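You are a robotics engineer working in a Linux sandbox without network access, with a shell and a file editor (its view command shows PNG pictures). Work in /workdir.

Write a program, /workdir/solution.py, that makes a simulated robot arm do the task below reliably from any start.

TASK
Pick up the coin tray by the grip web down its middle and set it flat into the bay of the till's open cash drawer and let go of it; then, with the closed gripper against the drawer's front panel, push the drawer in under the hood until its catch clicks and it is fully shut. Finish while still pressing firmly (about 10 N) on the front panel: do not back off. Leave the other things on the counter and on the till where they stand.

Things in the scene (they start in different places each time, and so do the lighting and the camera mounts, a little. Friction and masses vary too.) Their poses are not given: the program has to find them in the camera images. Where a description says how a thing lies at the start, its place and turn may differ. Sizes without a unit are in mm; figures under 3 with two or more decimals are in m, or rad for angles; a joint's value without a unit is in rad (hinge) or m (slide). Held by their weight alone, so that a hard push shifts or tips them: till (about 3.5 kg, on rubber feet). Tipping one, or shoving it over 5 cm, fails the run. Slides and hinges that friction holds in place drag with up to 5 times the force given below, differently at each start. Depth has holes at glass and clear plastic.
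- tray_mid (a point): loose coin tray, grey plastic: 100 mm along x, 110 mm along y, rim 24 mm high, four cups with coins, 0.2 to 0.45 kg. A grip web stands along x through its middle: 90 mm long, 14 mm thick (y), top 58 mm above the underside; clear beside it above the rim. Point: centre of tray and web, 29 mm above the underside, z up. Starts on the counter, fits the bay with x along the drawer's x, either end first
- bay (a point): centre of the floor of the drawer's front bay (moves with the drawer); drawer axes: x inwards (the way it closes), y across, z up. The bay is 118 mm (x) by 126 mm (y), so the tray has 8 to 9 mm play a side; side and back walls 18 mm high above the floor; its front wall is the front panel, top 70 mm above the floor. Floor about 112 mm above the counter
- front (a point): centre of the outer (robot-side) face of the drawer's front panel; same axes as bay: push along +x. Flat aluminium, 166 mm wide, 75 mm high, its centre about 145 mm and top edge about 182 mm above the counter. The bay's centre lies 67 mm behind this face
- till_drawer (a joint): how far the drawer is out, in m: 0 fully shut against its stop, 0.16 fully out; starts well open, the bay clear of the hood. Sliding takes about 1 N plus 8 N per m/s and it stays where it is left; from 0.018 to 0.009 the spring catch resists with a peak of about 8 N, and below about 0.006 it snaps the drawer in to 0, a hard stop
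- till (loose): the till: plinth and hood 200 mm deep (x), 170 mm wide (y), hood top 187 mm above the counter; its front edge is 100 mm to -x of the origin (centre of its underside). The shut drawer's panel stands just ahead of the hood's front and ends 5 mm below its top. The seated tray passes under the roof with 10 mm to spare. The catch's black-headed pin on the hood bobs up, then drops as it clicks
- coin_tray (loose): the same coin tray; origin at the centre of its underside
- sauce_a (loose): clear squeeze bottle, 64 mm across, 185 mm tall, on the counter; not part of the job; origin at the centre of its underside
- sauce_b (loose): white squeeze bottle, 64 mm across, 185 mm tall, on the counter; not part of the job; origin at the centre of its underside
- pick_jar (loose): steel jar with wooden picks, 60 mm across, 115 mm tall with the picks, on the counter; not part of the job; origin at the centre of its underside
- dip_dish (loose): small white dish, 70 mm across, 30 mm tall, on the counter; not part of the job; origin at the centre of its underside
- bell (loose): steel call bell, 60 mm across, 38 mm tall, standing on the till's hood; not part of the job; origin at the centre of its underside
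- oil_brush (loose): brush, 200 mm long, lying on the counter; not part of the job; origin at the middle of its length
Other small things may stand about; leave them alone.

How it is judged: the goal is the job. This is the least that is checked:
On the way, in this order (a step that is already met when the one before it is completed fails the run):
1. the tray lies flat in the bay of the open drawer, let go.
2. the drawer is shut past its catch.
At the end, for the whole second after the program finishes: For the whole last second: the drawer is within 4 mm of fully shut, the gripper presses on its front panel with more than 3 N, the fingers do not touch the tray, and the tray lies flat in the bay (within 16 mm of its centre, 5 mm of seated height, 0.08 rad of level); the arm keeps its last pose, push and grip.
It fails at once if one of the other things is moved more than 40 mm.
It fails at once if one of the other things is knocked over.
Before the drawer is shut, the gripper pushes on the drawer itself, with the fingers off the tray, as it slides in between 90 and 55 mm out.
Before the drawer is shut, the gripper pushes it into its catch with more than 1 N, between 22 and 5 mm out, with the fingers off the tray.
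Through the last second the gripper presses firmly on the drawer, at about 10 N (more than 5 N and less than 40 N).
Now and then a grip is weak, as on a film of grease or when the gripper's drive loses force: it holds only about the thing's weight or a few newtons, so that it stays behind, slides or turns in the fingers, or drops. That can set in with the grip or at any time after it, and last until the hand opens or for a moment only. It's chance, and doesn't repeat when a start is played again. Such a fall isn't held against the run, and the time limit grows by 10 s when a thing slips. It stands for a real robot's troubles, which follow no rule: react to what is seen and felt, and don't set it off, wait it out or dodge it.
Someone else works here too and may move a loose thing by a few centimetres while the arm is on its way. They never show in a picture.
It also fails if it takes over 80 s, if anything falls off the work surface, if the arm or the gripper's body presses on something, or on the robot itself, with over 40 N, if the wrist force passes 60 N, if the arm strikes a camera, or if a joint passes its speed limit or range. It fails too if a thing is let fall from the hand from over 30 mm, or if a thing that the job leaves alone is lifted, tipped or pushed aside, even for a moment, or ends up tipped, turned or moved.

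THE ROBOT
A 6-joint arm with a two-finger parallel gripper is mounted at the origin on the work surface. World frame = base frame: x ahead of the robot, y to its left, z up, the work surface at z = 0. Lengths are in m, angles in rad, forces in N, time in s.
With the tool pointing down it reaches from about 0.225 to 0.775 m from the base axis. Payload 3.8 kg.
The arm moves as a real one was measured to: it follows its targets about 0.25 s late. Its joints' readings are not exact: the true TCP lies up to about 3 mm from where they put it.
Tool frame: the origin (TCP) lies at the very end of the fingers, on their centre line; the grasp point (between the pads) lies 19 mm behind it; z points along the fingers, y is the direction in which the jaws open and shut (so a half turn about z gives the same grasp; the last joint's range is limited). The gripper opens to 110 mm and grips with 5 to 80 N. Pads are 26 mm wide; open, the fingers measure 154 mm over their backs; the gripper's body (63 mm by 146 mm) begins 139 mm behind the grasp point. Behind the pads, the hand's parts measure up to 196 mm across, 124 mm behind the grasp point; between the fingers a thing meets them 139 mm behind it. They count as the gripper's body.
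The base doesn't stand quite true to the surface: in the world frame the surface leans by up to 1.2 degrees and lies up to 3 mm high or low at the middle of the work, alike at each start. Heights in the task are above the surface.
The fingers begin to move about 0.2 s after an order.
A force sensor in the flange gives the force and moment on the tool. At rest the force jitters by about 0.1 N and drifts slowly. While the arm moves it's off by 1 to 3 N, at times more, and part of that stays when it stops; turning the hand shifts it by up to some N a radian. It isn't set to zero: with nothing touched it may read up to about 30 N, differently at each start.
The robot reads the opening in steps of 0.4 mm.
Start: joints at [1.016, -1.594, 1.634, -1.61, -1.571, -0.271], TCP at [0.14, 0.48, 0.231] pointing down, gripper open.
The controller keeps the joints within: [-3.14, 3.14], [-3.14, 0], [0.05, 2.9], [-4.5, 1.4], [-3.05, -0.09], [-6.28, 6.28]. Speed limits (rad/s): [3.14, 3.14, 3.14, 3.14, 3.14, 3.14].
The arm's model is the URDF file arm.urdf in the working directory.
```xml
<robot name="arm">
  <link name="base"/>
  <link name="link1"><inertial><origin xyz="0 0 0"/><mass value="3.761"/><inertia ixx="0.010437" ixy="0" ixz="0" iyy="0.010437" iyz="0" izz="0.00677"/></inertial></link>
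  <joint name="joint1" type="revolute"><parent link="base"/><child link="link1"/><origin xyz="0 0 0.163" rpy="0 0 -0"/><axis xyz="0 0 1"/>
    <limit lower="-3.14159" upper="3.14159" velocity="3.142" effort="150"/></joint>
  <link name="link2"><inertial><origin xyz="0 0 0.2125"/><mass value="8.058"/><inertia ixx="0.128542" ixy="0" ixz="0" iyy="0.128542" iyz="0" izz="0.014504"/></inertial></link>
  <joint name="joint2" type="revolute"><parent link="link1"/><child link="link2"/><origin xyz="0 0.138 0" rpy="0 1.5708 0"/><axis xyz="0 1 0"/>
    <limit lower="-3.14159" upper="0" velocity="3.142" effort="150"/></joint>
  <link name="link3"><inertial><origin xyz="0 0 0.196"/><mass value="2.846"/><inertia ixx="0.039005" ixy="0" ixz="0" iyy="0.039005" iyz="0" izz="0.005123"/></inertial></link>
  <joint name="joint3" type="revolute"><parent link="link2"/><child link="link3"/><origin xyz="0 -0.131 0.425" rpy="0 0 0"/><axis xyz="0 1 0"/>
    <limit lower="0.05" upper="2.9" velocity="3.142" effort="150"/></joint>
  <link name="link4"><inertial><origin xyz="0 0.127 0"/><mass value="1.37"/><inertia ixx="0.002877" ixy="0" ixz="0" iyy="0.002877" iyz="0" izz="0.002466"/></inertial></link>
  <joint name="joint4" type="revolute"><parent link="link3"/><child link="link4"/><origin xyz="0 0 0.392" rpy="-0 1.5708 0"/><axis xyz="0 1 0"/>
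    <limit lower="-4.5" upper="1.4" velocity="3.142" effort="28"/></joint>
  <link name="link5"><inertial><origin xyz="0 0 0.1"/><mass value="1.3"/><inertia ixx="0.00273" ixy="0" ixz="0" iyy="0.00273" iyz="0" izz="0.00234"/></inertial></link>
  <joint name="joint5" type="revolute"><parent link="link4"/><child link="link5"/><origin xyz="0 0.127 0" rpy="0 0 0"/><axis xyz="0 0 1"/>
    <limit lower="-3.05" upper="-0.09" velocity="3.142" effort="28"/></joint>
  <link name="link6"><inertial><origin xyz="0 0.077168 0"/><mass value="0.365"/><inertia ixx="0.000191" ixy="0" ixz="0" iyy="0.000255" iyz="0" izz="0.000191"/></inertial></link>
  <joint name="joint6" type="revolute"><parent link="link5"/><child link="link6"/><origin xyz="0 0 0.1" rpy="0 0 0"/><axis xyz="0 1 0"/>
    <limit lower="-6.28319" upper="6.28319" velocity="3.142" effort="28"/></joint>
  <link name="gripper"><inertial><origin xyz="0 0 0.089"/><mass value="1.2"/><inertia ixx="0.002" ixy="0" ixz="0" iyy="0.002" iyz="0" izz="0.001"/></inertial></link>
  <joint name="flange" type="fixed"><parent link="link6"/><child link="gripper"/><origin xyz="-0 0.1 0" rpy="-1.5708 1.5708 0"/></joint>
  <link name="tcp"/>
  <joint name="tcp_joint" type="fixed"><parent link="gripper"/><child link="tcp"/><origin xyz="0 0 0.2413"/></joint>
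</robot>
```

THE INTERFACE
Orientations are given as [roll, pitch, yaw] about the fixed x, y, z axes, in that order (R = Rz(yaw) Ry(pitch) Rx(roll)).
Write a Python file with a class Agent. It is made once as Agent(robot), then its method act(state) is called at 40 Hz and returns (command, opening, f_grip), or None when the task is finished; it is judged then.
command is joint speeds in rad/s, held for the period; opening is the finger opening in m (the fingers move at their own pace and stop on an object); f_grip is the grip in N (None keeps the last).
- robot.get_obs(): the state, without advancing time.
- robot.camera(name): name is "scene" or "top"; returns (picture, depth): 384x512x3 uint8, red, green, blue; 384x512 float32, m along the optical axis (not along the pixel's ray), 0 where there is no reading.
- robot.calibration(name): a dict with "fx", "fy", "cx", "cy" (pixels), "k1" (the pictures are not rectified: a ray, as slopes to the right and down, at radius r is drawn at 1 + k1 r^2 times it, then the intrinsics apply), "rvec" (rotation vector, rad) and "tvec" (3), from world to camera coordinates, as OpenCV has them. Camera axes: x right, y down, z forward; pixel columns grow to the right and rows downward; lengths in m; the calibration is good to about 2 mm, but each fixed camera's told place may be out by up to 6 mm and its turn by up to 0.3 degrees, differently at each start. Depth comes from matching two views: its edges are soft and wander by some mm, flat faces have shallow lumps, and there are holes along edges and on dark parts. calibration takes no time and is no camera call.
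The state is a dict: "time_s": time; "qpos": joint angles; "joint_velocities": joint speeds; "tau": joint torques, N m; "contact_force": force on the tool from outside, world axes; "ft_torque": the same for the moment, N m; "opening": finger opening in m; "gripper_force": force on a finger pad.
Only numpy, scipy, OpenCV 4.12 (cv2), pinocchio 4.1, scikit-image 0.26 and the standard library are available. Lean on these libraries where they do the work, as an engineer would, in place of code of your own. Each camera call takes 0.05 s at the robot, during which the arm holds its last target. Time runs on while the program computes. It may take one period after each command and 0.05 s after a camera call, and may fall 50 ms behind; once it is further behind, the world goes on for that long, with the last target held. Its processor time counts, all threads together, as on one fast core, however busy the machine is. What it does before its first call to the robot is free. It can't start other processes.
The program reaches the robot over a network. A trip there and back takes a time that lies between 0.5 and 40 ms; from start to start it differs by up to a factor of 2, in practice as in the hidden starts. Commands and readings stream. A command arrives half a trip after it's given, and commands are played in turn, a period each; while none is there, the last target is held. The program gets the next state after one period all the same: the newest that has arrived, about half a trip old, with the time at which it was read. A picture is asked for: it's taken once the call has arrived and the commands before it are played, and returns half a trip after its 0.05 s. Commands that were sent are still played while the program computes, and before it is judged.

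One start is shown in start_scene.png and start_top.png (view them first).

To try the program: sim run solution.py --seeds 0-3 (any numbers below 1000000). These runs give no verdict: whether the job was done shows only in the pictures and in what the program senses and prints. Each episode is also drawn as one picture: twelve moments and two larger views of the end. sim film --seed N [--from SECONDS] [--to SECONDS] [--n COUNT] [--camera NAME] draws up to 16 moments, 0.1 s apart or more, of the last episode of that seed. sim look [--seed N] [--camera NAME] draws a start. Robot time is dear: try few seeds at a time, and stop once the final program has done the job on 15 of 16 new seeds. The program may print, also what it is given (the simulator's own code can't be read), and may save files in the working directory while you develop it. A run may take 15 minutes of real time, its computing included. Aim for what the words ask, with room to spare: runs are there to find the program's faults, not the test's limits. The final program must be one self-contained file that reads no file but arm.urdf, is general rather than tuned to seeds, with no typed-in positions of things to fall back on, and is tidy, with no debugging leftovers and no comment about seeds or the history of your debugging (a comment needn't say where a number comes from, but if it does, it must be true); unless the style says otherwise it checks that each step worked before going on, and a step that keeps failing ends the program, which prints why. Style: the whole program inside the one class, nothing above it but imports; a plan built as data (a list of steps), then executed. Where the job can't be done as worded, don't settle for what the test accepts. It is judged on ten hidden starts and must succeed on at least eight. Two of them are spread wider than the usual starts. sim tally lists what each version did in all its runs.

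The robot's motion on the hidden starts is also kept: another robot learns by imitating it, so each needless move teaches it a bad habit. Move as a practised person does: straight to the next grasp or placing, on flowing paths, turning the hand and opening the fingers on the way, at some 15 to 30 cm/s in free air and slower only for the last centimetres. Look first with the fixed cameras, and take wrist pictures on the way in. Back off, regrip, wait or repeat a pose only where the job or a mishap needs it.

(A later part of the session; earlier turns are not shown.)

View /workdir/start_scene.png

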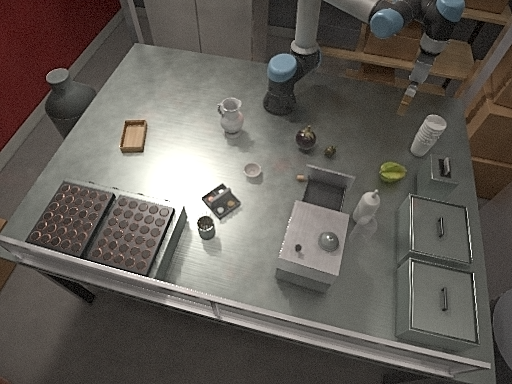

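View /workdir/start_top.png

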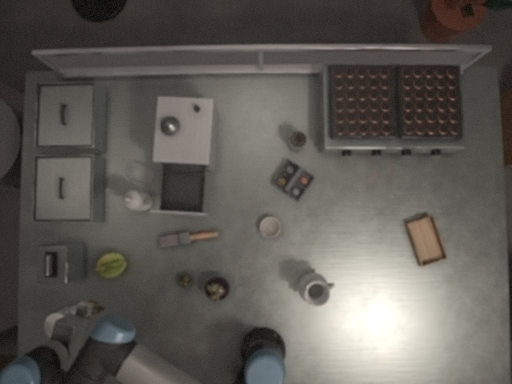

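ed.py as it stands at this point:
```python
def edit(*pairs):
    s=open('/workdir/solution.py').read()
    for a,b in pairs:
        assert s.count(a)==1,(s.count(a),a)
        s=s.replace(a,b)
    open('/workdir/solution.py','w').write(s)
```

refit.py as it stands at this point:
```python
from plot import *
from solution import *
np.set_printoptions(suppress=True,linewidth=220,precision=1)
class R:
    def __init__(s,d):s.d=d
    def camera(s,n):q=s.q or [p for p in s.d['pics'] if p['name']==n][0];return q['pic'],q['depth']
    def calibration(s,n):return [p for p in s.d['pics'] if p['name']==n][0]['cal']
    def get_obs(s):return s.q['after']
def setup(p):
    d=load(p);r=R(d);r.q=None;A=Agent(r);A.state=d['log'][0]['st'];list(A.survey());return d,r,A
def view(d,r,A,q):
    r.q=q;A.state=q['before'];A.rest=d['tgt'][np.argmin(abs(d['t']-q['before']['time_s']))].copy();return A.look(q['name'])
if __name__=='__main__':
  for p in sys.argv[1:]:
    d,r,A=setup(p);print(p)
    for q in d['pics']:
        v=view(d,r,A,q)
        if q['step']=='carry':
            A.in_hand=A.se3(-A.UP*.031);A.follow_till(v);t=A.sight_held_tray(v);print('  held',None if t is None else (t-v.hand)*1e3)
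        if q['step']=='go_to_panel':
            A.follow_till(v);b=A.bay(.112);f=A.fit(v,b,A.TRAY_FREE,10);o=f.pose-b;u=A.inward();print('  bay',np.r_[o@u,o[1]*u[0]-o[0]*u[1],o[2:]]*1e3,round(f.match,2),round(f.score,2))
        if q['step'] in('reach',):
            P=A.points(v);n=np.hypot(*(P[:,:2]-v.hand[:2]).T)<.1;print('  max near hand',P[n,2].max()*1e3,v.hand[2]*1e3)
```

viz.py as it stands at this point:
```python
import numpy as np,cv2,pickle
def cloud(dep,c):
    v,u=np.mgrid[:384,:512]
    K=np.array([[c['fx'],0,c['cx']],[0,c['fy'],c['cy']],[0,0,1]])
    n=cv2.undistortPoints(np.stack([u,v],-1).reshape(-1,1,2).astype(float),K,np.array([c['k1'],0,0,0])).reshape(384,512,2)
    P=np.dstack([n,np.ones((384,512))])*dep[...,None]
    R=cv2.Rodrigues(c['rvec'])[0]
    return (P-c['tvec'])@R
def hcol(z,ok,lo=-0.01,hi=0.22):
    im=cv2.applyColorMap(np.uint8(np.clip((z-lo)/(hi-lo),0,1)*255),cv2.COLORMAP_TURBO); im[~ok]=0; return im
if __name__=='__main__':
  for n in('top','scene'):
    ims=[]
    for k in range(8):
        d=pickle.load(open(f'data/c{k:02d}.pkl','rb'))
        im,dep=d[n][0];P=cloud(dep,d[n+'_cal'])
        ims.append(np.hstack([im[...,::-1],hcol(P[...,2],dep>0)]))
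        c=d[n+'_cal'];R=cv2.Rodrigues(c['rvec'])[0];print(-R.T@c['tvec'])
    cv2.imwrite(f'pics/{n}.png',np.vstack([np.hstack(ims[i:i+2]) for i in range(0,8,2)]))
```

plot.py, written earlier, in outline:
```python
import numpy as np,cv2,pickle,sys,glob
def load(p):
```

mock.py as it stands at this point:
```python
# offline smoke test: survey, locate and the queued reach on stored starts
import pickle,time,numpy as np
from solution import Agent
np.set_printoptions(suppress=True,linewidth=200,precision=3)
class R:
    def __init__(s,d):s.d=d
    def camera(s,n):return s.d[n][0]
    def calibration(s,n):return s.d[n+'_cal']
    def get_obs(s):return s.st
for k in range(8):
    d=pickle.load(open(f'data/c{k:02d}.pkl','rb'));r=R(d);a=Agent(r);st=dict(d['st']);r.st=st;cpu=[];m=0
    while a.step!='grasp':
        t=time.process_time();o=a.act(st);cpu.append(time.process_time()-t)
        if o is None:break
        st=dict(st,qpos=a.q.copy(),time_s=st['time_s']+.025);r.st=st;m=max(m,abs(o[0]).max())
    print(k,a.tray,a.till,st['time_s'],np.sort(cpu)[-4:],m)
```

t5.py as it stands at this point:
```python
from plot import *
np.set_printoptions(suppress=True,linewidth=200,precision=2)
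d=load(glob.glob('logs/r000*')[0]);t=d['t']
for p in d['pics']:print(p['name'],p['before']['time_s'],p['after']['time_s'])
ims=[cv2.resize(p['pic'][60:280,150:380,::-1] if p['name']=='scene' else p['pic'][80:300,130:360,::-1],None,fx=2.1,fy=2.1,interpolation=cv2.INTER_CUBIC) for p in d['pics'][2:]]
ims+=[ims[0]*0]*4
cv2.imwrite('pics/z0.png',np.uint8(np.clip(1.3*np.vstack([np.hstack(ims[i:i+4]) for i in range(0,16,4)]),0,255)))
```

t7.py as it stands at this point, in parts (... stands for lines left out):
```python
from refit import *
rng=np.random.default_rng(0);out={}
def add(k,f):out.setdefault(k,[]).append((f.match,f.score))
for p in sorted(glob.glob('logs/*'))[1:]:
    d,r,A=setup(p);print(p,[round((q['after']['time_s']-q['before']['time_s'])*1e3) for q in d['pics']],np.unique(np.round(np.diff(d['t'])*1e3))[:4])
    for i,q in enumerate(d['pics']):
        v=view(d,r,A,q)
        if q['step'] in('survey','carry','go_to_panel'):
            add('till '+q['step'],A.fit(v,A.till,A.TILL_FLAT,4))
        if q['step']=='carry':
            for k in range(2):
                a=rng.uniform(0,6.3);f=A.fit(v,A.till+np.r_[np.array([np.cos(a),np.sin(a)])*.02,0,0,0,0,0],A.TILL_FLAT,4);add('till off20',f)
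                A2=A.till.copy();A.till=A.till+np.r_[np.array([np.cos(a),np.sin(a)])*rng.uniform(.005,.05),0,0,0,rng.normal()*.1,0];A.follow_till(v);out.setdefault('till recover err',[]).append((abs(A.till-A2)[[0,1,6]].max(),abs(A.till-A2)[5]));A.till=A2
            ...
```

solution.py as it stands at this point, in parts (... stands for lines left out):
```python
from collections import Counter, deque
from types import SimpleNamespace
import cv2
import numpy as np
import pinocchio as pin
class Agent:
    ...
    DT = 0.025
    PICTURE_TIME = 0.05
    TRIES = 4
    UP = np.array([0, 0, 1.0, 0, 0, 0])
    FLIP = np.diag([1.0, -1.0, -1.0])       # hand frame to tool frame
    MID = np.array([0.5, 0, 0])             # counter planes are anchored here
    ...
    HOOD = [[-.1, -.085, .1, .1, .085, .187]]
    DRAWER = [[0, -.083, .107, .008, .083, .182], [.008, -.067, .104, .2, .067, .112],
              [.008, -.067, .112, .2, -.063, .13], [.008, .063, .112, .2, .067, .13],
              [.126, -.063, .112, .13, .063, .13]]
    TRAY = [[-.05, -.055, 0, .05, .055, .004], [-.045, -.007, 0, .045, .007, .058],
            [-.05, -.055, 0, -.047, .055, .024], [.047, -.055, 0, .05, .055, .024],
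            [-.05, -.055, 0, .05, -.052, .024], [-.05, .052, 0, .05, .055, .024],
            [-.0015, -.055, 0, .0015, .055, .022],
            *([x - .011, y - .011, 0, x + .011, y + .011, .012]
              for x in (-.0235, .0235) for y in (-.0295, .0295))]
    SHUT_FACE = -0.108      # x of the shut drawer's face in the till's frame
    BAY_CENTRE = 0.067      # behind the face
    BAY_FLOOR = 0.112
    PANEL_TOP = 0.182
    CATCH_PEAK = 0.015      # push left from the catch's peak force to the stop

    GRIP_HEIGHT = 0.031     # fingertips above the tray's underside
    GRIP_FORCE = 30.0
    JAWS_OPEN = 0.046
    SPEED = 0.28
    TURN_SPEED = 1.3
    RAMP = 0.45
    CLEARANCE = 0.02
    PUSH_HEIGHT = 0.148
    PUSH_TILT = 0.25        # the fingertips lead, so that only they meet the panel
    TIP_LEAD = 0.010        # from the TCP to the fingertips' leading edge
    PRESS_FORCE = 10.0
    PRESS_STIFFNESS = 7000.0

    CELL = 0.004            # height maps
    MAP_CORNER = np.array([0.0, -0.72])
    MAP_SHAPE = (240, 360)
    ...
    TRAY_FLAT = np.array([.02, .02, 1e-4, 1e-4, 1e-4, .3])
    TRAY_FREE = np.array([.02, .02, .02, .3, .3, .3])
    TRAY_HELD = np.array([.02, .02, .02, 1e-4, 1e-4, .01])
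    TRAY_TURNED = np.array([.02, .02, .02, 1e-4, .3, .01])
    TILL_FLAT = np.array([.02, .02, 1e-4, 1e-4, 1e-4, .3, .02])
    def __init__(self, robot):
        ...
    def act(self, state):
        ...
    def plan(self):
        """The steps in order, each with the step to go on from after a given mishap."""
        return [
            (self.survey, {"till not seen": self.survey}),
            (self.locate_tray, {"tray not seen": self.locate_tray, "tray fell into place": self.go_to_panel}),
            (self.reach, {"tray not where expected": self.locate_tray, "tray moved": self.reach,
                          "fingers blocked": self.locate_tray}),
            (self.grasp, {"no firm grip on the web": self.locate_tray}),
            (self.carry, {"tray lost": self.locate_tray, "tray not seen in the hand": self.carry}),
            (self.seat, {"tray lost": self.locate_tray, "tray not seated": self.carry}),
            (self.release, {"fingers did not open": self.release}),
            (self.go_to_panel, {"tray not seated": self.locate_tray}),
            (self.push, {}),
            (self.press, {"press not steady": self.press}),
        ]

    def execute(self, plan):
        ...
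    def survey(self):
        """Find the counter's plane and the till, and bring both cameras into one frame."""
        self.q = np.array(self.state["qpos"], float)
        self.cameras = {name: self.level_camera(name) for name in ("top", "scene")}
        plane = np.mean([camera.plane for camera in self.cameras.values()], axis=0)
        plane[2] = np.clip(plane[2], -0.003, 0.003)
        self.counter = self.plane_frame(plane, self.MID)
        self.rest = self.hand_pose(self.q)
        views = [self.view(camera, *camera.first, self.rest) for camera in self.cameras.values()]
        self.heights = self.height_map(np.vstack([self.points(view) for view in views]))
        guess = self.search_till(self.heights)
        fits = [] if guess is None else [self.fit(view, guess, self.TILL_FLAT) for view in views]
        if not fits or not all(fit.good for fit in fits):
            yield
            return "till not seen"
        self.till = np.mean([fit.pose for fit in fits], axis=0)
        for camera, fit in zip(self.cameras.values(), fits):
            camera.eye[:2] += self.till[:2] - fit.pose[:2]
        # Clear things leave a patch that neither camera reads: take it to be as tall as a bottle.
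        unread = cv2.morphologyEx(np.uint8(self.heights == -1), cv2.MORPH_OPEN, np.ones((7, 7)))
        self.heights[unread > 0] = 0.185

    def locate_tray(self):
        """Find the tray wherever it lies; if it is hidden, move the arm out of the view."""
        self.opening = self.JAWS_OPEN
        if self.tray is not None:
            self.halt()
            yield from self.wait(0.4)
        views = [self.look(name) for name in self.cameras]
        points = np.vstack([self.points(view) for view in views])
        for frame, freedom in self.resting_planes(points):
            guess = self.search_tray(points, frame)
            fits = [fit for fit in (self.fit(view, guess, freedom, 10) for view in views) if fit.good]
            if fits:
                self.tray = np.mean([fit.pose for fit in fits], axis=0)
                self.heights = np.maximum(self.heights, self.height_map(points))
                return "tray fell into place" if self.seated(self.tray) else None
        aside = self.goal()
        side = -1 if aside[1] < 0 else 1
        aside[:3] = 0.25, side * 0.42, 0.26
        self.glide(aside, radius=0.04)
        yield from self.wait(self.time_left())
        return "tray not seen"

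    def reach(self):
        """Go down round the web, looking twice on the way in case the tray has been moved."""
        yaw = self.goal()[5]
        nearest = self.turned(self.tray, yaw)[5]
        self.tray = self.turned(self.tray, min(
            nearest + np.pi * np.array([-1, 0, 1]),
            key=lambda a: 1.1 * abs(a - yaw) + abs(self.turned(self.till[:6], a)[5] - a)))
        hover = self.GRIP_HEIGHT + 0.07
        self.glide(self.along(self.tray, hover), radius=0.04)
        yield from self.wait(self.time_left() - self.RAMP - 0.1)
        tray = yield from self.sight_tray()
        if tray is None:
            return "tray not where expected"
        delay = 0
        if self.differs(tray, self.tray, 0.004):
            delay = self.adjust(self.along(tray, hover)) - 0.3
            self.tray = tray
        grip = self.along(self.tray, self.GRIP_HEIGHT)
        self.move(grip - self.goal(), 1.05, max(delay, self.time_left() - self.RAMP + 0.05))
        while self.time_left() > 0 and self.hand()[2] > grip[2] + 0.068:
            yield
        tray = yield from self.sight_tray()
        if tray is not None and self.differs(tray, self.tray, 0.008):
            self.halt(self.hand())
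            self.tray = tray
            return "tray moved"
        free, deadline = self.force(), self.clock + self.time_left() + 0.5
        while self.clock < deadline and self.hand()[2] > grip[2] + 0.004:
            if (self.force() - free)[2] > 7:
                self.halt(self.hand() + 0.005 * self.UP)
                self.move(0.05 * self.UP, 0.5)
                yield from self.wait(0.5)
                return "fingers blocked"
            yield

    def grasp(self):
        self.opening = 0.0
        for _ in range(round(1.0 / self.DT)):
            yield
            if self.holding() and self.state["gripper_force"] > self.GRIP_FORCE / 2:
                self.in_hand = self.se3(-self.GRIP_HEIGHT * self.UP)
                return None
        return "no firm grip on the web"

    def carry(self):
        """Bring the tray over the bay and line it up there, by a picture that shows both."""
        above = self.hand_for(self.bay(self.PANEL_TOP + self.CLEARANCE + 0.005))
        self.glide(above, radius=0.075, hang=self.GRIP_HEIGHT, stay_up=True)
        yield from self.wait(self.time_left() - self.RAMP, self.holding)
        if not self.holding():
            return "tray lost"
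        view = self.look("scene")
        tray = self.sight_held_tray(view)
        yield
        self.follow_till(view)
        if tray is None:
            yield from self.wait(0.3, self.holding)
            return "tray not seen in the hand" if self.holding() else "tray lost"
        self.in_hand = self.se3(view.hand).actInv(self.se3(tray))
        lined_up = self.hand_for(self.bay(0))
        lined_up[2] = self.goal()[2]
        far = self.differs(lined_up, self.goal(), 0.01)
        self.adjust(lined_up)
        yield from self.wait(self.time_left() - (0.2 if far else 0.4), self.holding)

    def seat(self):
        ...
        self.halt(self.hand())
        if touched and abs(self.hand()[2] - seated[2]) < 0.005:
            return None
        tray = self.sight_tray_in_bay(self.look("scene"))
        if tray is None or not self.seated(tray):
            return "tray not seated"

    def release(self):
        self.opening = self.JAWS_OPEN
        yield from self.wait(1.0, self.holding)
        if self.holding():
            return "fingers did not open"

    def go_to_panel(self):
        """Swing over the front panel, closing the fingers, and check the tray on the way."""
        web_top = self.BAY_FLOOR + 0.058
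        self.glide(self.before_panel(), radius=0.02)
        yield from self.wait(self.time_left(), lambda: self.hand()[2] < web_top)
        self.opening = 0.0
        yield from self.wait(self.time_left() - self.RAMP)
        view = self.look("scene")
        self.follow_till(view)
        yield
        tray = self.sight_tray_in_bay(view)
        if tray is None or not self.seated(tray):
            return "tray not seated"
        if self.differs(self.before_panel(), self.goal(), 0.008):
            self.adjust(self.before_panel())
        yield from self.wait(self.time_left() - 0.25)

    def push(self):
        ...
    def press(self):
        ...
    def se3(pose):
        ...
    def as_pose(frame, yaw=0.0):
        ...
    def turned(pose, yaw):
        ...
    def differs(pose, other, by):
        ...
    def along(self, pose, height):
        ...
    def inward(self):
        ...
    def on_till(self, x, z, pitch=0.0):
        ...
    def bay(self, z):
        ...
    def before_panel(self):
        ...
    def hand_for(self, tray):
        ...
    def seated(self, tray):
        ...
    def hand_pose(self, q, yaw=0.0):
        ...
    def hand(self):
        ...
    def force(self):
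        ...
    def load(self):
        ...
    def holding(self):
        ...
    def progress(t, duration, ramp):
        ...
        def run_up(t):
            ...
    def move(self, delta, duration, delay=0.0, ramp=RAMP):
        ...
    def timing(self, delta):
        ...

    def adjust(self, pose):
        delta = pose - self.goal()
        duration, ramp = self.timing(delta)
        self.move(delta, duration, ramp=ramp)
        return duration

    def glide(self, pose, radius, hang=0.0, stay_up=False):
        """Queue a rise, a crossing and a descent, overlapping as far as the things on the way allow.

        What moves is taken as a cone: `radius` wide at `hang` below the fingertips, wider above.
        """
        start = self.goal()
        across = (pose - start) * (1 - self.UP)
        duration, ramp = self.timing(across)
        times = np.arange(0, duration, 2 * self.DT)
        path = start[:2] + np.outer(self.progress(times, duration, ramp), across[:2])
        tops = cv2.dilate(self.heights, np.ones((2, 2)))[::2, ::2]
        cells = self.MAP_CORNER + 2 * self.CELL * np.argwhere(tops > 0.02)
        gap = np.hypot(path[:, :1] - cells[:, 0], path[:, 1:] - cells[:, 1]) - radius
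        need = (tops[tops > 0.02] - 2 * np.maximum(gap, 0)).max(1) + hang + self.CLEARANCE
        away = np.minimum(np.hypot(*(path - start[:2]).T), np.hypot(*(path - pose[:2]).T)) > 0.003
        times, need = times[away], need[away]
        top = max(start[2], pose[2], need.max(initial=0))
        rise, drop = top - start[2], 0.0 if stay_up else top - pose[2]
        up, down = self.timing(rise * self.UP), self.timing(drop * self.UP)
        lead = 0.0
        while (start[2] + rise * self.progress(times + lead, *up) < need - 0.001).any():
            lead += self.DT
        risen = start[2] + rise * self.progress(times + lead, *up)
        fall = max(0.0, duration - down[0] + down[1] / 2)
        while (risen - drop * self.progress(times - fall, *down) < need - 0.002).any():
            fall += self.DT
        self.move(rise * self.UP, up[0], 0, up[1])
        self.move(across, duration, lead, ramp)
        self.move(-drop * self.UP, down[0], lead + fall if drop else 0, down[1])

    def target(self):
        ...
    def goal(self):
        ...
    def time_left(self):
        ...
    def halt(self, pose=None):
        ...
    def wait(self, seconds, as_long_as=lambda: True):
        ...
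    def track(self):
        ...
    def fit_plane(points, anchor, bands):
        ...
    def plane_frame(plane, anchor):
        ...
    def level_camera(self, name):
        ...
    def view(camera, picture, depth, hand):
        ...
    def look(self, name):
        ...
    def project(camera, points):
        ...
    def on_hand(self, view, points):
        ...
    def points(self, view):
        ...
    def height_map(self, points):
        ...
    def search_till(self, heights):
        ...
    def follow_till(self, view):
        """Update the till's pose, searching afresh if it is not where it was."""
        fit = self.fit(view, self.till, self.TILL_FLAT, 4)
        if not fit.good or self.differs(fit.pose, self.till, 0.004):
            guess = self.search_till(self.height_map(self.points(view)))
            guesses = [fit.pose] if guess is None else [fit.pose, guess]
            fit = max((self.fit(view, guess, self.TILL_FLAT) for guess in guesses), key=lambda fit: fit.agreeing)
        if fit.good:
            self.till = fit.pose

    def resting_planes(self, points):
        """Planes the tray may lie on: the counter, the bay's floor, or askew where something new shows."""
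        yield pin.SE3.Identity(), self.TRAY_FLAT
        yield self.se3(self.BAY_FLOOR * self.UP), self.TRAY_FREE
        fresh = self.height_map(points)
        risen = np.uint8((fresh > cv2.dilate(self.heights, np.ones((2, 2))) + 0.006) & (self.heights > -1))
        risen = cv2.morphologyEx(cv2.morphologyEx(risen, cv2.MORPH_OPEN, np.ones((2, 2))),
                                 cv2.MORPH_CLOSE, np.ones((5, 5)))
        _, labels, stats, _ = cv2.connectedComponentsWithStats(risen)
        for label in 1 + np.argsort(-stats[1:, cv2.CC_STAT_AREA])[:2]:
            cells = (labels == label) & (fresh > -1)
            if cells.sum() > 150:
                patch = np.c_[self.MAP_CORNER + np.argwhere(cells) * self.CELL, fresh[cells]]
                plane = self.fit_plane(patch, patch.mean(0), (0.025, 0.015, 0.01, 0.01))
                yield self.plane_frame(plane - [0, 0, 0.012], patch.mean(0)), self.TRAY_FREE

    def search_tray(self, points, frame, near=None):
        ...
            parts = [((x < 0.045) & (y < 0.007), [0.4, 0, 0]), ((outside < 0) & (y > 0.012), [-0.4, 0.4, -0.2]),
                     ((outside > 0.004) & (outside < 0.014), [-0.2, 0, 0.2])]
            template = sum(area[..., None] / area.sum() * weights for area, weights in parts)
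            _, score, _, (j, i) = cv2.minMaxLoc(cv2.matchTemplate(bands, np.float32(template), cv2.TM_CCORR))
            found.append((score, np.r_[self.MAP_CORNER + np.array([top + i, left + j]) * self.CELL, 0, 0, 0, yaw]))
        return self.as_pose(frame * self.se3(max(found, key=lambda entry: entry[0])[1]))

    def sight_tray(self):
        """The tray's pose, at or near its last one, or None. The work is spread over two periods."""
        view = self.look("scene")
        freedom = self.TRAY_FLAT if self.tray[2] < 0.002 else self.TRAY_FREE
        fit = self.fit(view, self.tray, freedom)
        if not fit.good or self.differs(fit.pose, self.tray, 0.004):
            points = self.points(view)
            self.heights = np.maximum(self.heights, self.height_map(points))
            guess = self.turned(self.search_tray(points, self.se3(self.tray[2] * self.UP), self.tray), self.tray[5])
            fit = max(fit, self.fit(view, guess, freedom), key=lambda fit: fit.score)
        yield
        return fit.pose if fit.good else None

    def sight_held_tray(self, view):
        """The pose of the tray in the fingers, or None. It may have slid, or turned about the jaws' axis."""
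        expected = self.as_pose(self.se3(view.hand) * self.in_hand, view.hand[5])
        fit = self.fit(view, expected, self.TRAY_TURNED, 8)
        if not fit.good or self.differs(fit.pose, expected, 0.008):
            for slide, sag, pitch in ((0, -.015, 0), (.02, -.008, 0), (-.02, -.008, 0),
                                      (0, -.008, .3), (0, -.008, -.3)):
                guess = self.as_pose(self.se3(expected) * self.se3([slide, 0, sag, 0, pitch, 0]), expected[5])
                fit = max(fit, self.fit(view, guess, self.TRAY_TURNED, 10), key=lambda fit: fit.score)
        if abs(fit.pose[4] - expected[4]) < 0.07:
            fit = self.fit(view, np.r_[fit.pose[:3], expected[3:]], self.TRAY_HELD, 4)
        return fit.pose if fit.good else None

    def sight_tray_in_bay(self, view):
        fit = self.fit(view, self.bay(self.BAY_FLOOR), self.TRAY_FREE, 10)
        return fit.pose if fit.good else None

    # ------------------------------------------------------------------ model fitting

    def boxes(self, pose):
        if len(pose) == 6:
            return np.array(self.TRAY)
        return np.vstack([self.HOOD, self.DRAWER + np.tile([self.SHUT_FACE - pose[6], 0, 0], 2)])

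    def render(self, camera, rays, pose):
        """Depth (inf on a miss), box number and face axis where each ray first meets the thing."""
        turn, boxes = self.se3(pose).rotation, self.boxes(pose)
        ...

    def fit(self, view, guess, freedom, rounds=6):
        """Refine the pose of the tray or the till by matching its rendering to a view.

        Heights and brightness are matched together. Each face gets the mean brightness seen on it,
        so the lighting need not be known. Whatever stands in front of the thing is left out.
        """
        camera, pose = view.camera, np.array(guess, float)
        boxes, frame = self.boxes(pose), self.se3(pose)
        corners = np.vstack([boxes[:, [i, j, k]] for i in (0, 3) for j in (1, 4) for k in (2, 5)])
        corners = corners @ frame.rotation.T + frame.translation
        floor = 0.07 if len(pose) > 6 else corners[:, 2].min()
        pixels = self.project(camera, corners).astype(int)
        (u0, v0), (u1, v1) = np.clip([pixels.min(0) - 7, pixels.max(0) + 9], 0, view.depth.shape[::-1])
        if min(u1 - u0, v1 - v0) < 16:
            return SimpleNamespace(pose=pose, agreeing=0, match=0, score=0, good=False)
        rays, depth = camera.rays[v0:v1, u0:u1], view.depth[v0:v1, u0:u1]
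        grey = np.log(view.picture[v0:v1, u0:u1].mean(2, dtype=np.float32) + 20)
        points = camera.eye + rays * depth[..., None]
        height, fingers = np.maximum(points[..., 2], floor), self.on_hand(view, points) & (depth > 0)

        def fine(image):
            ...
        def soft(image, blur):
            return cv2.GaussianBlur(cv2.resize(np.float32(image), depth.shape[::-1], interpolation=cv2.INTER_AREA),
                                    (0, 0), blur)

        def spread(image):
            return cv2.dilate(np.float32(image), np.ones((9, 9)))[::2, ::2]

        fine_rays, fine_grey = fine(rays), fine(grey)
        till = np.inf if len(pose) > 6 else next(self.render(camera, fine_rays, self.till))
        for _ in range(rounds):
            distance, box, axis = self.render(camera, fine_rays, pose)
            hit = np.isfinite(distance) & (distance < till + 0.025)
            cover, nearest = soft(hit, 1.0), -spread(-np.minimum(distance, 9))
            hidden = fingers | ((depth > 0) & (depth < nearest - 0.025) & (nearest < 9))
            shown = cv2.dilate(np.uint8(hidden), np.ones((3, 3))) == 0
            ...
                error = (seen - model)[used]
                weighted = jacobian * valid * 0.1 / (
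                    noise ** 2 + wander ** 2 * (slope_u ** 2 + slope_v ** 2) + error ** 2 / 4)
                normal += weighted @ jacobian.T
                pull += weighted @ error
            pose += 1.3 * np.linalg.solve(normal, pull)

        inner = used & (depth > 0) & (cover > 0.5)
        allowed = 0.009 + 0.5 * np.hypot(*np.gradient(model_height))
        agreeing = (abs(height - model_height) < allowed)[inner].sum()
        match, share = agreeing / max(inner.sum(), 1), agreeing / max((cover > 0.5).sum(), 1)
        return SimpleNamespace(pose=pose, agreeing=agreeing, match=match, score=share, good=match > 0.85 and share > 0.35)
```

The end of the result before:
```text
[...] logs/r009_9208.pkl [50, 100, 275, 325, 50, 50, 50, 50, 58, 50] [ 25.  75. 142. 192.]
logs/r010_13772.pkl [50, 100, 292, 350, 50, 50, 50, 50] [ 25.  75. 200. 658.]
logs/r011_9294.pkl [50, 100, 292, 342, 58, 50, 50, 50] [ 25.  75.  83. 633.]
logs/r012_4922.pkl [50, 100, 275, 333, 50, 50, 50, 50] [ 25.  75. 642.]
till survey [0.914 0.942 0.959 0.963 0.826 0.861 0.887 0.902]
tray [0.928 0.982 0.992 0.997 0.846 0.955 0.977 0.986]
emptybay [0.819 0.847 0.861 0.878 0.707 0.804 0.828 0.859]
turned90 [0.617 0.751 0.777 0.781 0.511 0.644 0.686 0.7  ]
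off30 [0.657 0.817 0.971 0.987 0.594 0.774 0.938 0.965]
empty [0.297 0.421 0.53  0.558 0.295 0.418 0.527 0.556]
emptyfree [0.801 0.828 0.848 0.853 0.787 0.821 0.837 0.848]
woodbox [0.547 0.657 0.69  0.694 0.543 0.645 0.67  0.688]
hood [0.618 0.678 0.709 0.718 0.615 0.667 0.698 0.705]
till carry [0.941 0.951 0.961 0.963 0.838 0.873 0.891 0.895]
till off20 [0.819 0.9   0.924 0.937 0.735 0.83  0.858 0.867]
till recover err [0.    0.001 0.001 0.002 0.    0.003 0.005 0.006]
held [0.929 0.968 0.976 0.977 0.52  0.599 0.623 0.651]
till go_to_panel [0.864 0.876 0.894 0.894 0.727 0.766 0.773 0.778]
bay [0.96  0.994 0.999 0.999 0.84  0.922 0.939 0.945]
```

```bash
cd /workdir; python3 - <<'E'
from ed import edit
s=open('solution.py').read()
edit((s[s.index("        inner = used & (depth > 0)"):],
'''        inner = used & (depth > 0) & (cover > 0.5)
        agrees = inner & (abs(height - model_height) < 0.009 + 0.5 * np.hypot(*np.gradient(model_height)))
        score = agrees.sum() / max((cover > 0.5).sum(), 1)
        if len(pose) > 6:
            good = agrees.sum() > 0.8 * inner.sum()
        else:
            web = inner & (soft(hit & (box == 1), 0.5) > 0.7)
            good = agrees.sum() > 0.85 * inner.sum() and agrees[web].sum() > 0.7 * web.sum() + 5
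            self.dbg=(agrees[web].sum(), web.sum())
        return SimpleNamespace(pose=pose, agreeing=agrees.sum(), match=agrees.sum()/max(inner.sum(),1), score=score, good=good and score > 0.35)
'''))
E
sed -i 's/append((f.match,f.score))/append((f.match,f.score,f.good,*((A.dbg[0]\/max(A.dbg[1],1),A.dbg[1]) if len(f.pose)==6 else ())))/; s/rng.uniform(.005,.05)/rng.uniform(.02,.06)/' t7.py; OMP_NUM_THREADS=1 python3 t7.py | grep -v logs
cat > t8.py <<'E'
from refit import *
from viz import hcol
d,r,A=setup(glob.glob('logs/r010*')[0]);ims=[]
print(d['tray']*1e3,A.cameras['top'].plane*1e3,A.cameras['scene'].plane*1e3)
for f in d['fits']:
    if len(f['pose'])==7 or f['step']!='carry':print(f['step'],f['pose']*1e3)
for q in d['pics']:
    if q['step'] in('carry','go_to_panel'):
        v=view(d,r,A,q);f=[f for f in d['fits'] if f['step']==q['step'] and len(f['pose'])==6][-1];print(v.hand*1e3)
        c=A.project(v.camera,f['pose'][None,:3])[0].astype(int);im=cv2.resize(np.uint8(np.clip(q['pic'][c[1]-40:c[1]+40,c[0]-40:c[0]+40,::-1]*1.4,0,255)),None,fx=10,fy=10,interpolation=cv2.INTER_CUBIC)
        for hx,hy,z in((.05,.055,.024),(.045,.007,.058)):
            T=A.se3(f['pose']);P=np.array([[hx,hy,z],[-hx,hy,z],[-hx,-hy,z],[hx,-hy,z]])@T.rotation.T+T.translation
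            cv2.polylines(im,[np.int32((A.project(v.camera,P)-c+40.5)*10)],True,(0,0,255))
        ims.append(im)
cv2.imwrite('pics/z0.png',np.hstack(ims))
m=np.where(np.isin(d['step'],['seat','release']))[0][::4]
print(np.c_[d['t'][m],d['hand'][m]*1e3,d['contact_force'][m],d['ft_torque'][m]*10])
E
python3 t8.py
```

View /workdir/pics/z0.png

```text
till survey [0.914 0.942 0.959 0.963 0.826 0.861 0.887 0.902 1.    1.    1.    1.   ]
tray [  0.928   0.982   0.992   0.997   0.846   0.955   0.977   0.986   0.      1.      1.      1.      0.71    0.956   1.      1.    100.    165.    245.1   258.   ]
emptybay [  0.819   0.847   0.861   0.878   0.707   0.804   0.828   0.859   0.      0.      0.      0.      0.      0.047   0.173   0.268  81.    127.    179.4   187.   ]
turned90 [  0.617   0.751   0.777   0.781   0.511   0.644   0.686   0.7     0.      0.      0.      0.      0.15    0.241   0.329   0.398  70.    157.5   197.3   227.   ]
off30 [  0.657   0.817   0.971   0.987   0.594   0.774   0.938   0.965   0.      0.      1.      1.      0.      0.673   0.971   1.    103.    167.    244.8   263.   ]
empty [  0.297   0.421   0.53    0.558   0.295   0.418   0.527   0.556   0.      0.      0.      0.      0.      0.036   0.064   0.075 126.    180.    254.4   261.   ]
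emptyfree [  0.801   0.828   0.848   0.853   0.787   0.821   0.837   0.848   0.      0.      0.      0.      0.249   0.306   0.451   0.467 113.    194.    257.3   274.   ]
woodbox [  0.547   0.657   0.69    0.694   0.543   0.645   0.67    0.688   0.      0.      0.      0.      0.122   0.172   0.207   0.234 122.    185.5   295.1   325.   ]
hood [  0.618   0.678   0.709   0.718   0.615   0.667   0.698   0.705   0.      0.      0.      0.      0.      0.032   0.112   0.148 142.    189.5   246.4   271.   ]
till carry [0.941 0.951 0.961 0.963 0.838 0.873 0.891 0.895 1.    1.    1.    1.   ]
till off20 [0.819 0.9   0.924 0.937 0.735 0.83  0.858 0.867 1.    1.    1.    1.   ]
till recover err [0.    0.001 0.001 0.002 0.    0.002 0.006 0.007]
held [  0.929   0.968   0.976   0.977   0.52    0.599   0.623   0.651   1.      1.      1.      1.      0.891   0.996   1.      1.     36.     63.5   108.9   130.   ]
till go_to_panel [0.864 0.876 0.894 0.894 0.727 0.766 0.773 0.778 1.    1.    1.    1.   ]
bay [  0.96    0.994   0.999   0.999   0.84    0.922   0.939   0.945   1.      1.      1.      1.      0.852   0.993   1.      1.     97.    126.5   156.    173.   ]
[  374.1  -351.4    -0.     -0.     -0.  -1034.2] [ -1.4 -20.9  -8.3] [  0.2 -21.9  -2.8]
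survey [ 665.4  -10.3    0.1    0.    -0.  -186.5  141.2]
survey [ 663.5  -16.4    0.2    0.    -0.  -183.   139.2]
locate_tray [ 371.  -351.3   -0.     0.    -0.  2111.7]
locate_tray [ 377.2 -351.5   -0.    -0.     0.  2103. ]
reach [  377.1  -351.9    -0.      0.      0.  -1040.5]
reach [  377.1  -351.1    -0.     -0.      0.  -1046.7]
carry [ 664.6  -13.5    0.3    0.    -0.  -181.6  140.1]
go_to_panel [ 664.6  -13.8    0.5    0.    -0.  -182.8  140. ]
go_to_panel [ 486.4   23.7  112.     8.8   -1.5 -174.3]
[ 449.3 -108.2  237.5    0.1    0.6 -477.1]
[ 457.9   29.5  192.4    0.2  -81.4 -175.6]
[[   7.5  463.2  -59.6  237.8    0.4    0.6 -366.4  -12.2   11.1  -13.9    3.3   -0.3    1. ]
 [   7.6  466.4  -47.8  237.7   -0.1    0.8 -339.2  -13.4    9.1  -12.6   -1.8    1.3    0.8]
 [   7.7  471.5  -31.7  237.6   -0.1    0.6 -302.3  -11.5    9.3  -13.4   -0.7    1.3    1. ]
 [   7.8  478.   -13.2  236.1    0.1    0.3 -259.9  -11.3   10.6  -11.5    1.     0.5    1.1]
 [   7.9  483.9    3.3  231.4    0.2    0.1 -222.8  -13.1   11.5  -12.9    2.4   -0.2    1.2]
 [   8.   487.9   14.5  222.7    0.2    0.1 -198.   -12.5   10.2  -12.7    2.    -0.2    1.2]
 [   8.1  490.1   20.6  210.6    0.1    0.4 -184.6  -10.7   10.3  -13.6    1.2    0.2    1.1]
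 [   8.2  491.1   23.5  197.4    0.1    0.6 -178.   -11.9   10.   -12.8    0.9    0.4    1.3]
 [   8.3  491.4   25.   185.6    0.1    1.  -175.   -11.6    9.8  -13.6    0.4    0.5    1.1]
 [   8.4  491.5   25.6  176.4    0.     1.1 -173.6  -12.7   10.   -13.4    0.2    0.5    1.3]
 [   8.5  491.6   25.9  169.7    0.     1.  -172.9  -12.    10.2  -13.6    0.2    0.6    1.4]
 [   8.6  491.6   26.1  164.6    0.     0.9 -172.7  -12.    10.3  -12.9    0.1    0.5    1.4]
 [   8.7  491.6   26.1  160.3    0.     0.8 -172.6  -12.    10.4  -13.1    0.     0.5    1.2]
 [   8.8  491.6   26.1  156.5    0.     0.8 -172.5  -11.7    9.6  -12.4    0.1    0.7    1.2]
 [   8.9  491.6   26.2  153.4    0.     0.8 -172.5  -11.6    9.6  -12.4    0.2    0.5    1.4]
 [   9.   491.5   26.2  151.1    0.     0.8 -172.4  -12.     9.4  -12.7    0.1    0.6    1.3]
 [   9.1  491.5   26.2  149.5    0.     0.8 -172.4  -11.9    9.7  -13.     0.2    0.5    1.3]
 [   9.2  491.5   26.2  148.2    0.     0.8 -172.4  -11.7   10.   -12.8    0.1    0.5    1.2]
 [   9.3  491.7   26.1  147.3   -0.     0.1 -172.4  -13.4   11.    -3.9    1.     6.4    1.1]
 [   9.4  492.1   26.1  147.1   -0.1   -1.5 -172.4  -14.1   11.3    1.3    1.5    7.9    1.3]
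 [   9.5  492.1   26.1  147.3   -0.    -1.5 -172.4  -12.7   10.9   -3.6    0.6    2.5    1.3]]
```

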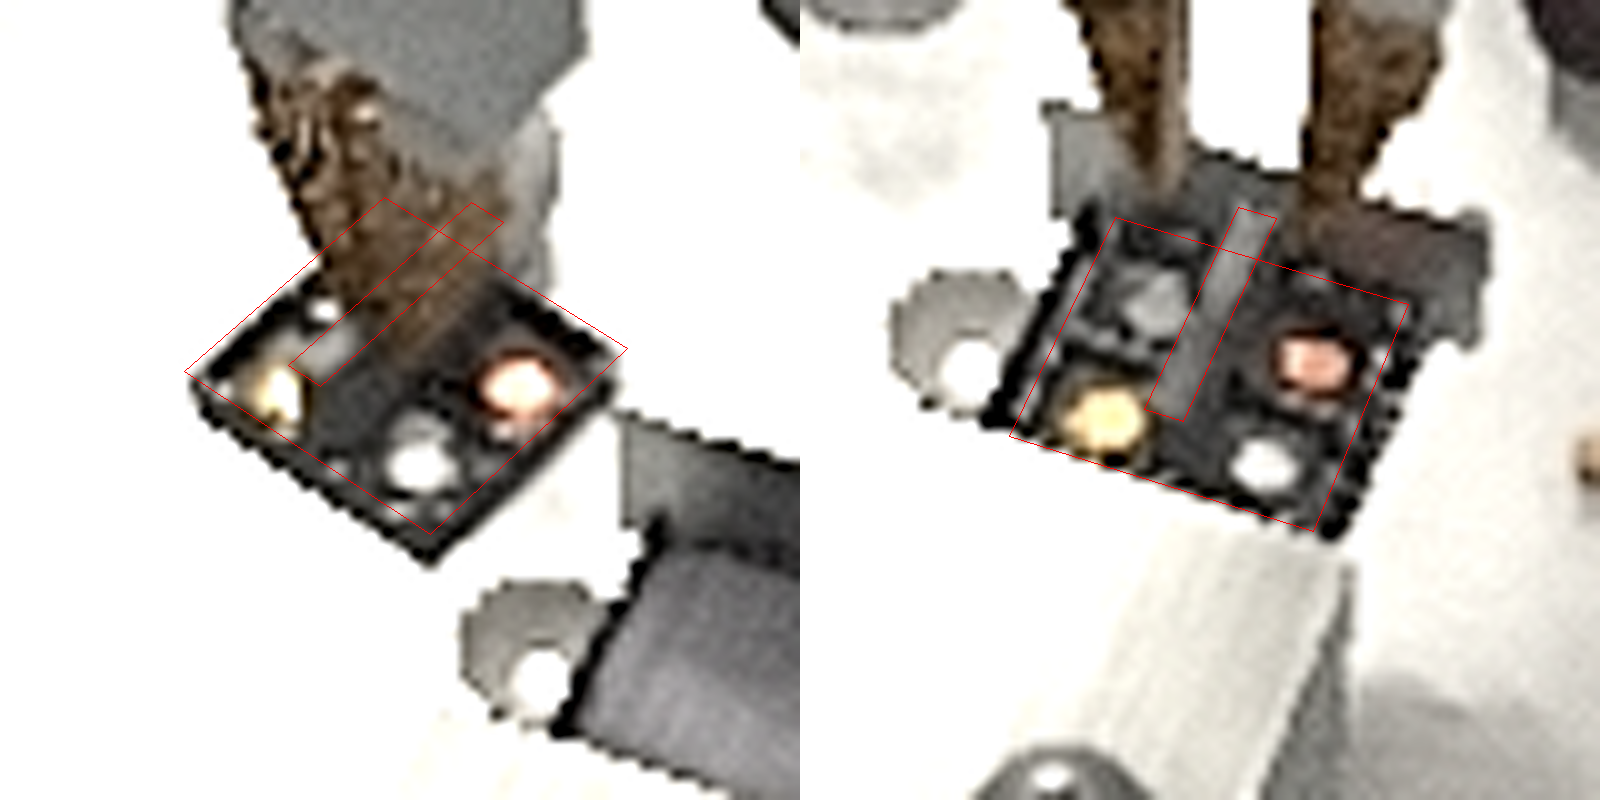

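```bash
cd /workdir; cat > t9.py <<'E'
from plot import *
np.set_printoptions(suppress=True,linewidth=220,precision=0)
for p,tm in(('r003',3.1),('r004',3.6),('r008',3.9),('r009',3.8)):
    d=load(glob.glob('logs/'+p+'*')[0]);i=np.argmin(abs(d['t']-tm));print(p,(d['hand'][i,:3]-d['tray'][:3])*1e3,[(round(f['t'],2),round(f['hand'][2]*1e3)) for f in d['fits'] if f['step']=='reach'],'min z',d['hand'][d['t']<4.8,2].min()*1e3)
P=[]
from refit import *
for p in sorted(glob.glob('logs/*'))[1:]:
    d,r,A=setup(p);P+=[c.plane for c in A.cameras.values()]
print(np.round(np.mean(P,0)*1e3,1).tolist(),np.std(P,0)*1e3)
E
python3 t9.py
```

```text
r003 [-35. 123. 253.] [(3.24, 244), (3.24, 244), (4.03, 95)] min z 32.42707058160659
r004 [-29.  35. 186.] [(3.31, 241), (4.01, 95), (4.01, 95), (5.05, 173), (5.75, 94)] min z 66.93694174973872
r008 [-17.   4. 169.] [(3.54, 230), (4.28, 96), (4.28, 96), (4.41, 80), (4.48, 74)] min z 70.16765113333526
r009 [  6.  32. 176.] [(3.48, 231), (4.2, 97), (4.2, 97), (4.34, 79), (4.42, 73), (4.42, 73)] min z 71.66933470671519
[1.6, -20.4, 1.8] [2.1 2.6 4.1]
```

```bash
cd /workdir; python3 - <<'E'
from ed import edit
s=open('solution.py').read()
def span(a,b): return s[s.index(a):s.index(b)]
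edit(
(span("        hover = self.GRIP_HEIGHT + 0.07","    def grasp("),
'''        self.glide(self.along(self.tray, self.GRIP_HEIGHT + 0.07), radius=0.04)
        grip = self.along(self.tray, self.GRIP_HEIGHT)
        self.move(grip - self.goal(), 1.0, max(0.0, self.time_left() - self.RAMP))
        for distance in (0.125, 0.065):
            yield from self.wait(self.time_left(), lambda: np.linalg.norm((self.hand() - grip)[:3]) > distance)
            tray = self.sight_tray()
            if tray is not None and self.differs(tray, self.tray, 0.007):
                self.tray, grip = tray, self.along(tray, self.GRIP_HEIGHT)
                self.halt()
                self.adjust(self.along(tray, np.clip(self.goal()[2] - tray[2], 0.082, 0.1)))
                self.move(grip - self.goal(), 0.9, self.time_left() - 0.25)
            yield
        free, deadline = self.force(), self.clock + self.time_left() + 0.5
        while self.clock < deadline and self.hand()[2] > grip[2] + 0.003:
            if (self.force() - free)[2] > 7:
                self.halt(self.hand() + 0.005 * self.UP)
                self.move(0.05 * self.UP, 0.5)
                yield from self.wait(0.5)
                return "fingers blocked"
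            yield

'''),
(span("        above = self.hand_for(","    def release("),
'''        above = self.PANEL_TOP + self.CLEARANCE
        self.glide(self.hand_for(self.bay(above)), radius=0.075, hang=-self.in_hand.translation[2], stay_up=True)
        yield from self.wait(self.time_left() - self.RAMP, self.holding)
        if not self.holding():
            return "tray lost"
        view = self.look("scene")
        if not self.measure_in_hand(view):
            yield from self.wait(0.3, self.holding)
            return "tray not seen in the hand" if self.holding() else "tray lost"
        yield
        self.follow_till(view)
        if self.till[6] < self.LEAST_OUT:
            return "the bay is not clear of the hood"
        lined_up = self.hand_for(self.bay(above))
        lined_up[2] = max(lined_up[2], self.goal()[2])
        far = self.differs(lined_up, self.goal(), 0.012)
        self.adjust(lined_up)
        yield from self.wait(self.time_left() - (0.15 if far else 0.3), self.holding)

    def seat(self):
        """Lower the tray until the bay's floor carries it, with a last look on the way down."""
        seated = self.hand_for(self.bay(self.BAY_FLOOR))
        self.move(self.UP * (seated[2] + 0.02 - self.goal()[2]), 0.85)
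        self.move(self.UP * -0.018, 0.8, delay=0.55, ramp=0.3)
        self.move(self.UP * -0.009, 1.1, delay=1.05, ramp=0.2)
        deadline = self.clock + self.time_left() + 0.3
        yield from self.wait(0.85, lambda: self.holding() and self.hand()[2] > seated[2] + 0.082)
        if self.holding() and self.measure_in_hand(self.look("scene")):
            planned, seated = seated, self.hand_for(self.bay(self.BAY_FLOOR))
            if self.differs(seated, planned, 0.009):
                self.halt(self.hand())
                return "tray shifted"
            self.adjust(self.goal() + seated - planned)
        recent, touched = deque(maxlen=12), False
        while self.clock < deadline and not touched:
            yield
            if not self.holding():
                return "tray lost"
            recent.append(self.force()[2])
            touched = recent[-1] - np.median(recent) > (2.5 if self.hand()[2] < seated[2] + 0.008 else 5)
        self.halt(self.hand())
        felt = touched and abs(self.hand()[2] - seated[2]) < 0.005
        if not felt and not self.tray_in_bay(self.look("scene")):
            return "tray not seated"

'''),
('''        tray = self.sight_tray_in_bay(view)
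        if tray is None or not self.seated(tray):
''','''        if not self.tray_in_bay(view):
'''),
("self.glide(self.before_panel(), radius=0.02)","self.glide(self.before_panel(), radius=0.025)"),
(span("    def sight_tray(self)","    # ------------------------------------------------------------------ model fitting"),
'''    def sight_tray(self):
        """The tray's pose, at or near its last one, or None if it is hidden."""
        view = self.look("scene")
        fit = self.fit(view, self.tray, self.tray_freedom())
        if not fit.good or self.differs(fit.pose, self.tray, 0.006):
            points = self.points(view)
            self.heights = np.maximum(self.heights, self.height_map(points))
            guess = self.turned(self.search_tray(points, self.se3(self.tray[2] * self.UP), self.tray), self.tray[5])
            fit = max(fit, self.fit(view, guess, self.tray_freedom()), key=lambda fit: fit.rank)
        return fit.pose if fit.good else None

    def tray_freedom(self):
        return self.TRAY_FLAT if abs(self.tray[2]) < 0.001 else self.TRAY_FREE

    def measure_in_hand(self, view):
        """Update how the tray hangs in the fingers: it may have slid, or turned about the jaws' axis."""
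        expected = self.as_pose(self.se3(view.hand) * self.in_hand, view.hand[5])
        fit = self.fit(view, expected, self.TRAY_TURNED, 8)
        if not fit.good or self.differs(fit.pose, expected, 0.012):
            for slide, sag, pitch in ((0, -.015, 0), (.02, -.008, 0), (-.02, -.008, 0),
                                      (0, -.008, .3), (0, -.008, -.3)):
                guess = self.as_pose(self.se3(expected) * self.se3([slide, 0, sag, 0, pitch, 0]), expected[5])
                fit = max(fit, self.fit(view, guess, self.TRAY_TURNED, 10), key=lambda fit: fit.rank)
            fit = self.fit(view, fit.pose, self.TRAY_TURNED)
        if abs(fit.pose[4] - expected[4]) < 0.07:
            fit = self.fit(view, np.r_[fit.pose[:3], expected[3:]], self.TRAY_HELD, 4)
        if fit.good:
            self.in_hand = self.se3(view.hand).actInv(self.se3(fit.pose))
        return fit.good

    def tray_in_bay(self, view):
        fit = self.fit(view, self.bay(self.BAY_FLOOR), self.TRAY_FREE, 10)
        return fit.good and self.seated(fit.pose)

'''),
('''            (self.reach, {"tray not where expected": self.locate_tray, "tray moved": self.reach,
                          "fingers blocked": self.locate_tray}),''','''            (self.reach, {"fingers blocked": self.locate_tray}),'''),
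('''"tray not seated": self.carry}),''','''"tray shifted": self.carry, "tray not seated": self.carry}),'''),
("GRIP_HEIGHT = 0.031","GRIP_HEIGHT = 0.033"),
("CLEARANCE = 0.02\n","CLEARANCE = 0.025\n"),
("    PANEL_TOP = 0.182\n","    PANEL_TOP = 0.182\n    LEAST_OUT = 0.113       # any further in, and the hood is in the tray's way\n"),
("        plane[2] = np.clip(plane[2], -0.003, 0.003)\n","        plane[2] = np.clip(0.4 * plane[2], -0.003, 0.003)   # the cameras err more than the counter can\n"),
('''        for frame, freedom in self.resting_planes(points):
            guess = self.search_tray(points, frame)
''','''        for guess, freedom in self.tray_guesses(points):
'''),
('''    def resting_planes(self, points):
        """Planes the tray may lie on: the counter, the bay's floor, or askew where something new shows."""
        yield pin.SE3.Identity(), self.TRAY_FLAT
        yield self.se3(self.BAY_FLOOR * self.UP), self.TRAY_FREE
''','''    def tray_guesses(self, points):
        """Where the tray may lie: on the counter, in the bay, or askew where something new shows."""
        yield self.search_tray(points, pin.SE3.Identity()), self.TRAY_FLAT
        yield self.search_tray(points, self.se3(self.BAY_FLOOR * self.UP), self.bay(0)), self.TRAY_FREE
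'''),
('''                plane = self.fit_plane(patch, patch.mean(0), (0.025, 0.015, 0.01, 0.01))
                yield self.plane_frame(plane - [0, 0, 0.012], patch.mean(0)), self.TRAY_FREE
''','''                middle = patch.mean(0)
                plane = self.fit_plane(patch, middle, (0.025, 0.015, 0.01, 0.01)) - [0, 0, 0.012]
                yield self.search_tray(points, self.plane_frame(plane, middle), middle), self.TRAY_FREE
'''),
("key=lambda fit: fit.agreeing)","key=lambda fit: fit.rank)"),
("agreeing=0, match=0, score=0, good=False","good=False, rank=(False, 0), match=0, score=0"),
(s[s.index("        score = agrees.sum() /"):],
'''        match, share = agrees.sum() / max(inner.sum(), 1), agrees.sum() / max((cover > 0.5).sum(), 1)
        web = inner & (soft(hit & (box == 1), 0.5) > 0.7)
        good = share > 0.35 and (match > 0.8 if is_till else match > 0.85 and agrees[web].sum() > 0.55 * web.sum() + 5)
        return SimpleNamespace(pose=pose, good=good, rank=(good, agrees.sum() if is_till else match), match=match, score=share)
'''),
("        camera, pose = view.camera, np.array(guess, float)\n","        camera, pose, is_till = view.camera, np.array(guess, float), len(guess) > 6\n"),
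("floor = 0.07 if len(pose) > 6","floor = 0.07 if is_till"),("till = np.inf if len(pose) > 6","till = np.inf if is_till"),("            if len(pose) > 6:\n                motion","            if is_till:\n                motion"),
('''        tops = cv2.dilate(self.heights, np.ones((2, 2)))[::2, ::2]
        cells = self.MAP_CORNER + 2 * self.CELL * np.argwhere(tops > 0.02)
        gap = np.hypot(path[:, :1] - cells[:, 0], path[:, 1:] - cells[:, 1]) - radius
        need = (tops[tops > 0.02] - 2 * np.maximum(gap, 0)).max(1) + hang + self.CLEARANCE
''','''        x, y, z = self.obstacles().T
        gap = np.hypot(path[:, :1] - x, path[:, 1:] - y) - radius
        need = (z - 2 * np.maximum(gap, 0)).max(1) + hang + self.CLEARANCE
'''),
('''    def glide(self''','''    def obstacles(self):
        """Points on top of what stands about, with the thin front panel put in from its known shape."""
        tops = cv2.dilate(self.heights, np.ones((2, 2)))[::2, ::2]
        seen = np.c_[self.MAP_CORNER + 2 * self.CELL * np.argwhere(tops > 0.02), tops[tops > 0.02]]
        till, face = self.se3(self.till), self.SHUT_FACE - self.till[6]
        panel = [[face + x, y, self.PANEL_TOP] for x in (0, 0.008) for y in np.linspace(-0.083, 0.083, 21)]
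        return np.vstack([seen, panel @ till.rotation.T + till.translation])

    def glide(self'''),
)
E
cat > t10.py <<'E'
from refit import *
rng=np.random.default_rng(0);E=[]
for p in sorted(glob.glob('logs/*'))[1:13]:
    d,r,A=setup(p)
    for q in d['pics']:
        if q['step'] in('carry','seat'):
            v=view(d,r,A,q);A.in_hand=A.se3(-A.UP*.032);A.measure_in_hand(v);T=A.in_hand.copy()
            for k in range(12):
                sl,sg,pt=rng.uniform(-.02,.02)*(k%2),rng.uniform(0,.022),rng.uniform(-.4,.4)*(k%3==0)
                piv=A.se3(A.UP*.048);A.in_hand=T*piv*A.se3([sl,0,sg,0,pt,0])*piv.inverse()
                ok=A.measure_in_hand(v);e=A.as_pose(T.actInv(A.in_hand));E.append([ok,np.linalg.norm(e[:3])*1e3,e[4]*1e3,sl*1e3,sg*1e3,pt*1e3])
E=np.array(E);print(len(E),E[:,0].mean(),np.percentile(E[:,1],[50,90,99]));print(E[(E[:,1]>3)|(E[:,0]==0)|(abs(E[:,2])>70)])
E
OMP_NUM_THREADS=1 python3 t10.py;  OMP_NUM_THREADS=1 python3 mock.py
```

```text
144 0.9930555555555556 [0.1 1.8 2.8]
[[  1.    2.3  91.5  -0.   16.1  91.5]
 [  1.    2.5 101.2  -3.5  18.  101.2]
 [  1.    3.  -86.9   0.    2.1 -86.9]
 [  0.   19.3  28.7 -13.2  12.7  28.7]]
0 [ 0.489 -0.191 -0.     0.    -0.    -0.76 ] [ 0.638  0.15   0.    -0.     0.    -0.198  0.151] 3.7749999999999906 [0.    0.01  0.011 0.41 ] 1.2320507443750017
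1 [ 0.48  -0.148 -0.    -0.    -0.    -2.346] [ 0.676  0.083  0.    -0.    -0.    -0.157  0.148] 3.624999999999991 [0.    0.011 0.012 0.392] 0.8163235307895622
2 [ 0.375 -0.195 -0.    -0.     0.    -2.14 ] [ 0.682  0.09  -0.     0.    -0.     0.033  0.138] 3.624999999999991 [0.    0.01  0.011 0.367] 1.0047639147611613
3 [ 0.52  -0.191 -0.    -0.    -0.    -1.566] [ 0.726  0.122 -0.     0.     0.     0.183  0.141] 3.8249999999999904 [0.    0.01  0.01  0.353] 0.9050817319745263
4 [ 0.413 -0.146 -0.     0.    -0.    -1.47 ] [ 0.679  0.098 -0.    -0.    -0.    -0.171  0.148] 3.4999999999999916 [0.    0.008 0.009 0.359] 1.0562975929124097
5 [ 0.4   -0.232  0.     0.     0.    -3.106] [ 0.718 -0.038  0.     0.     0.    -0.047  0.154] 3.7749999999999906 [0.    0.009 0.01  0.366] 0.9893105760259069
6 [ 0.469 -0.276 -0.     0.    -0.    -1.448] [ 0.634  0.253 -0.    -0.    -0.    -0.081  0.137] 3.99999999999999 [0.    0.009 0.01  0.362] 1.0397390087909208
7 [ 0.392 -0.34  -0.    -0.    -0.    -1.181] [ 0.693  0.081 -0.     0.    -0.    -0.111  0.143] 4.124999999999991 [0.    0.009 0.009 0.383] 1.289055439846054
```

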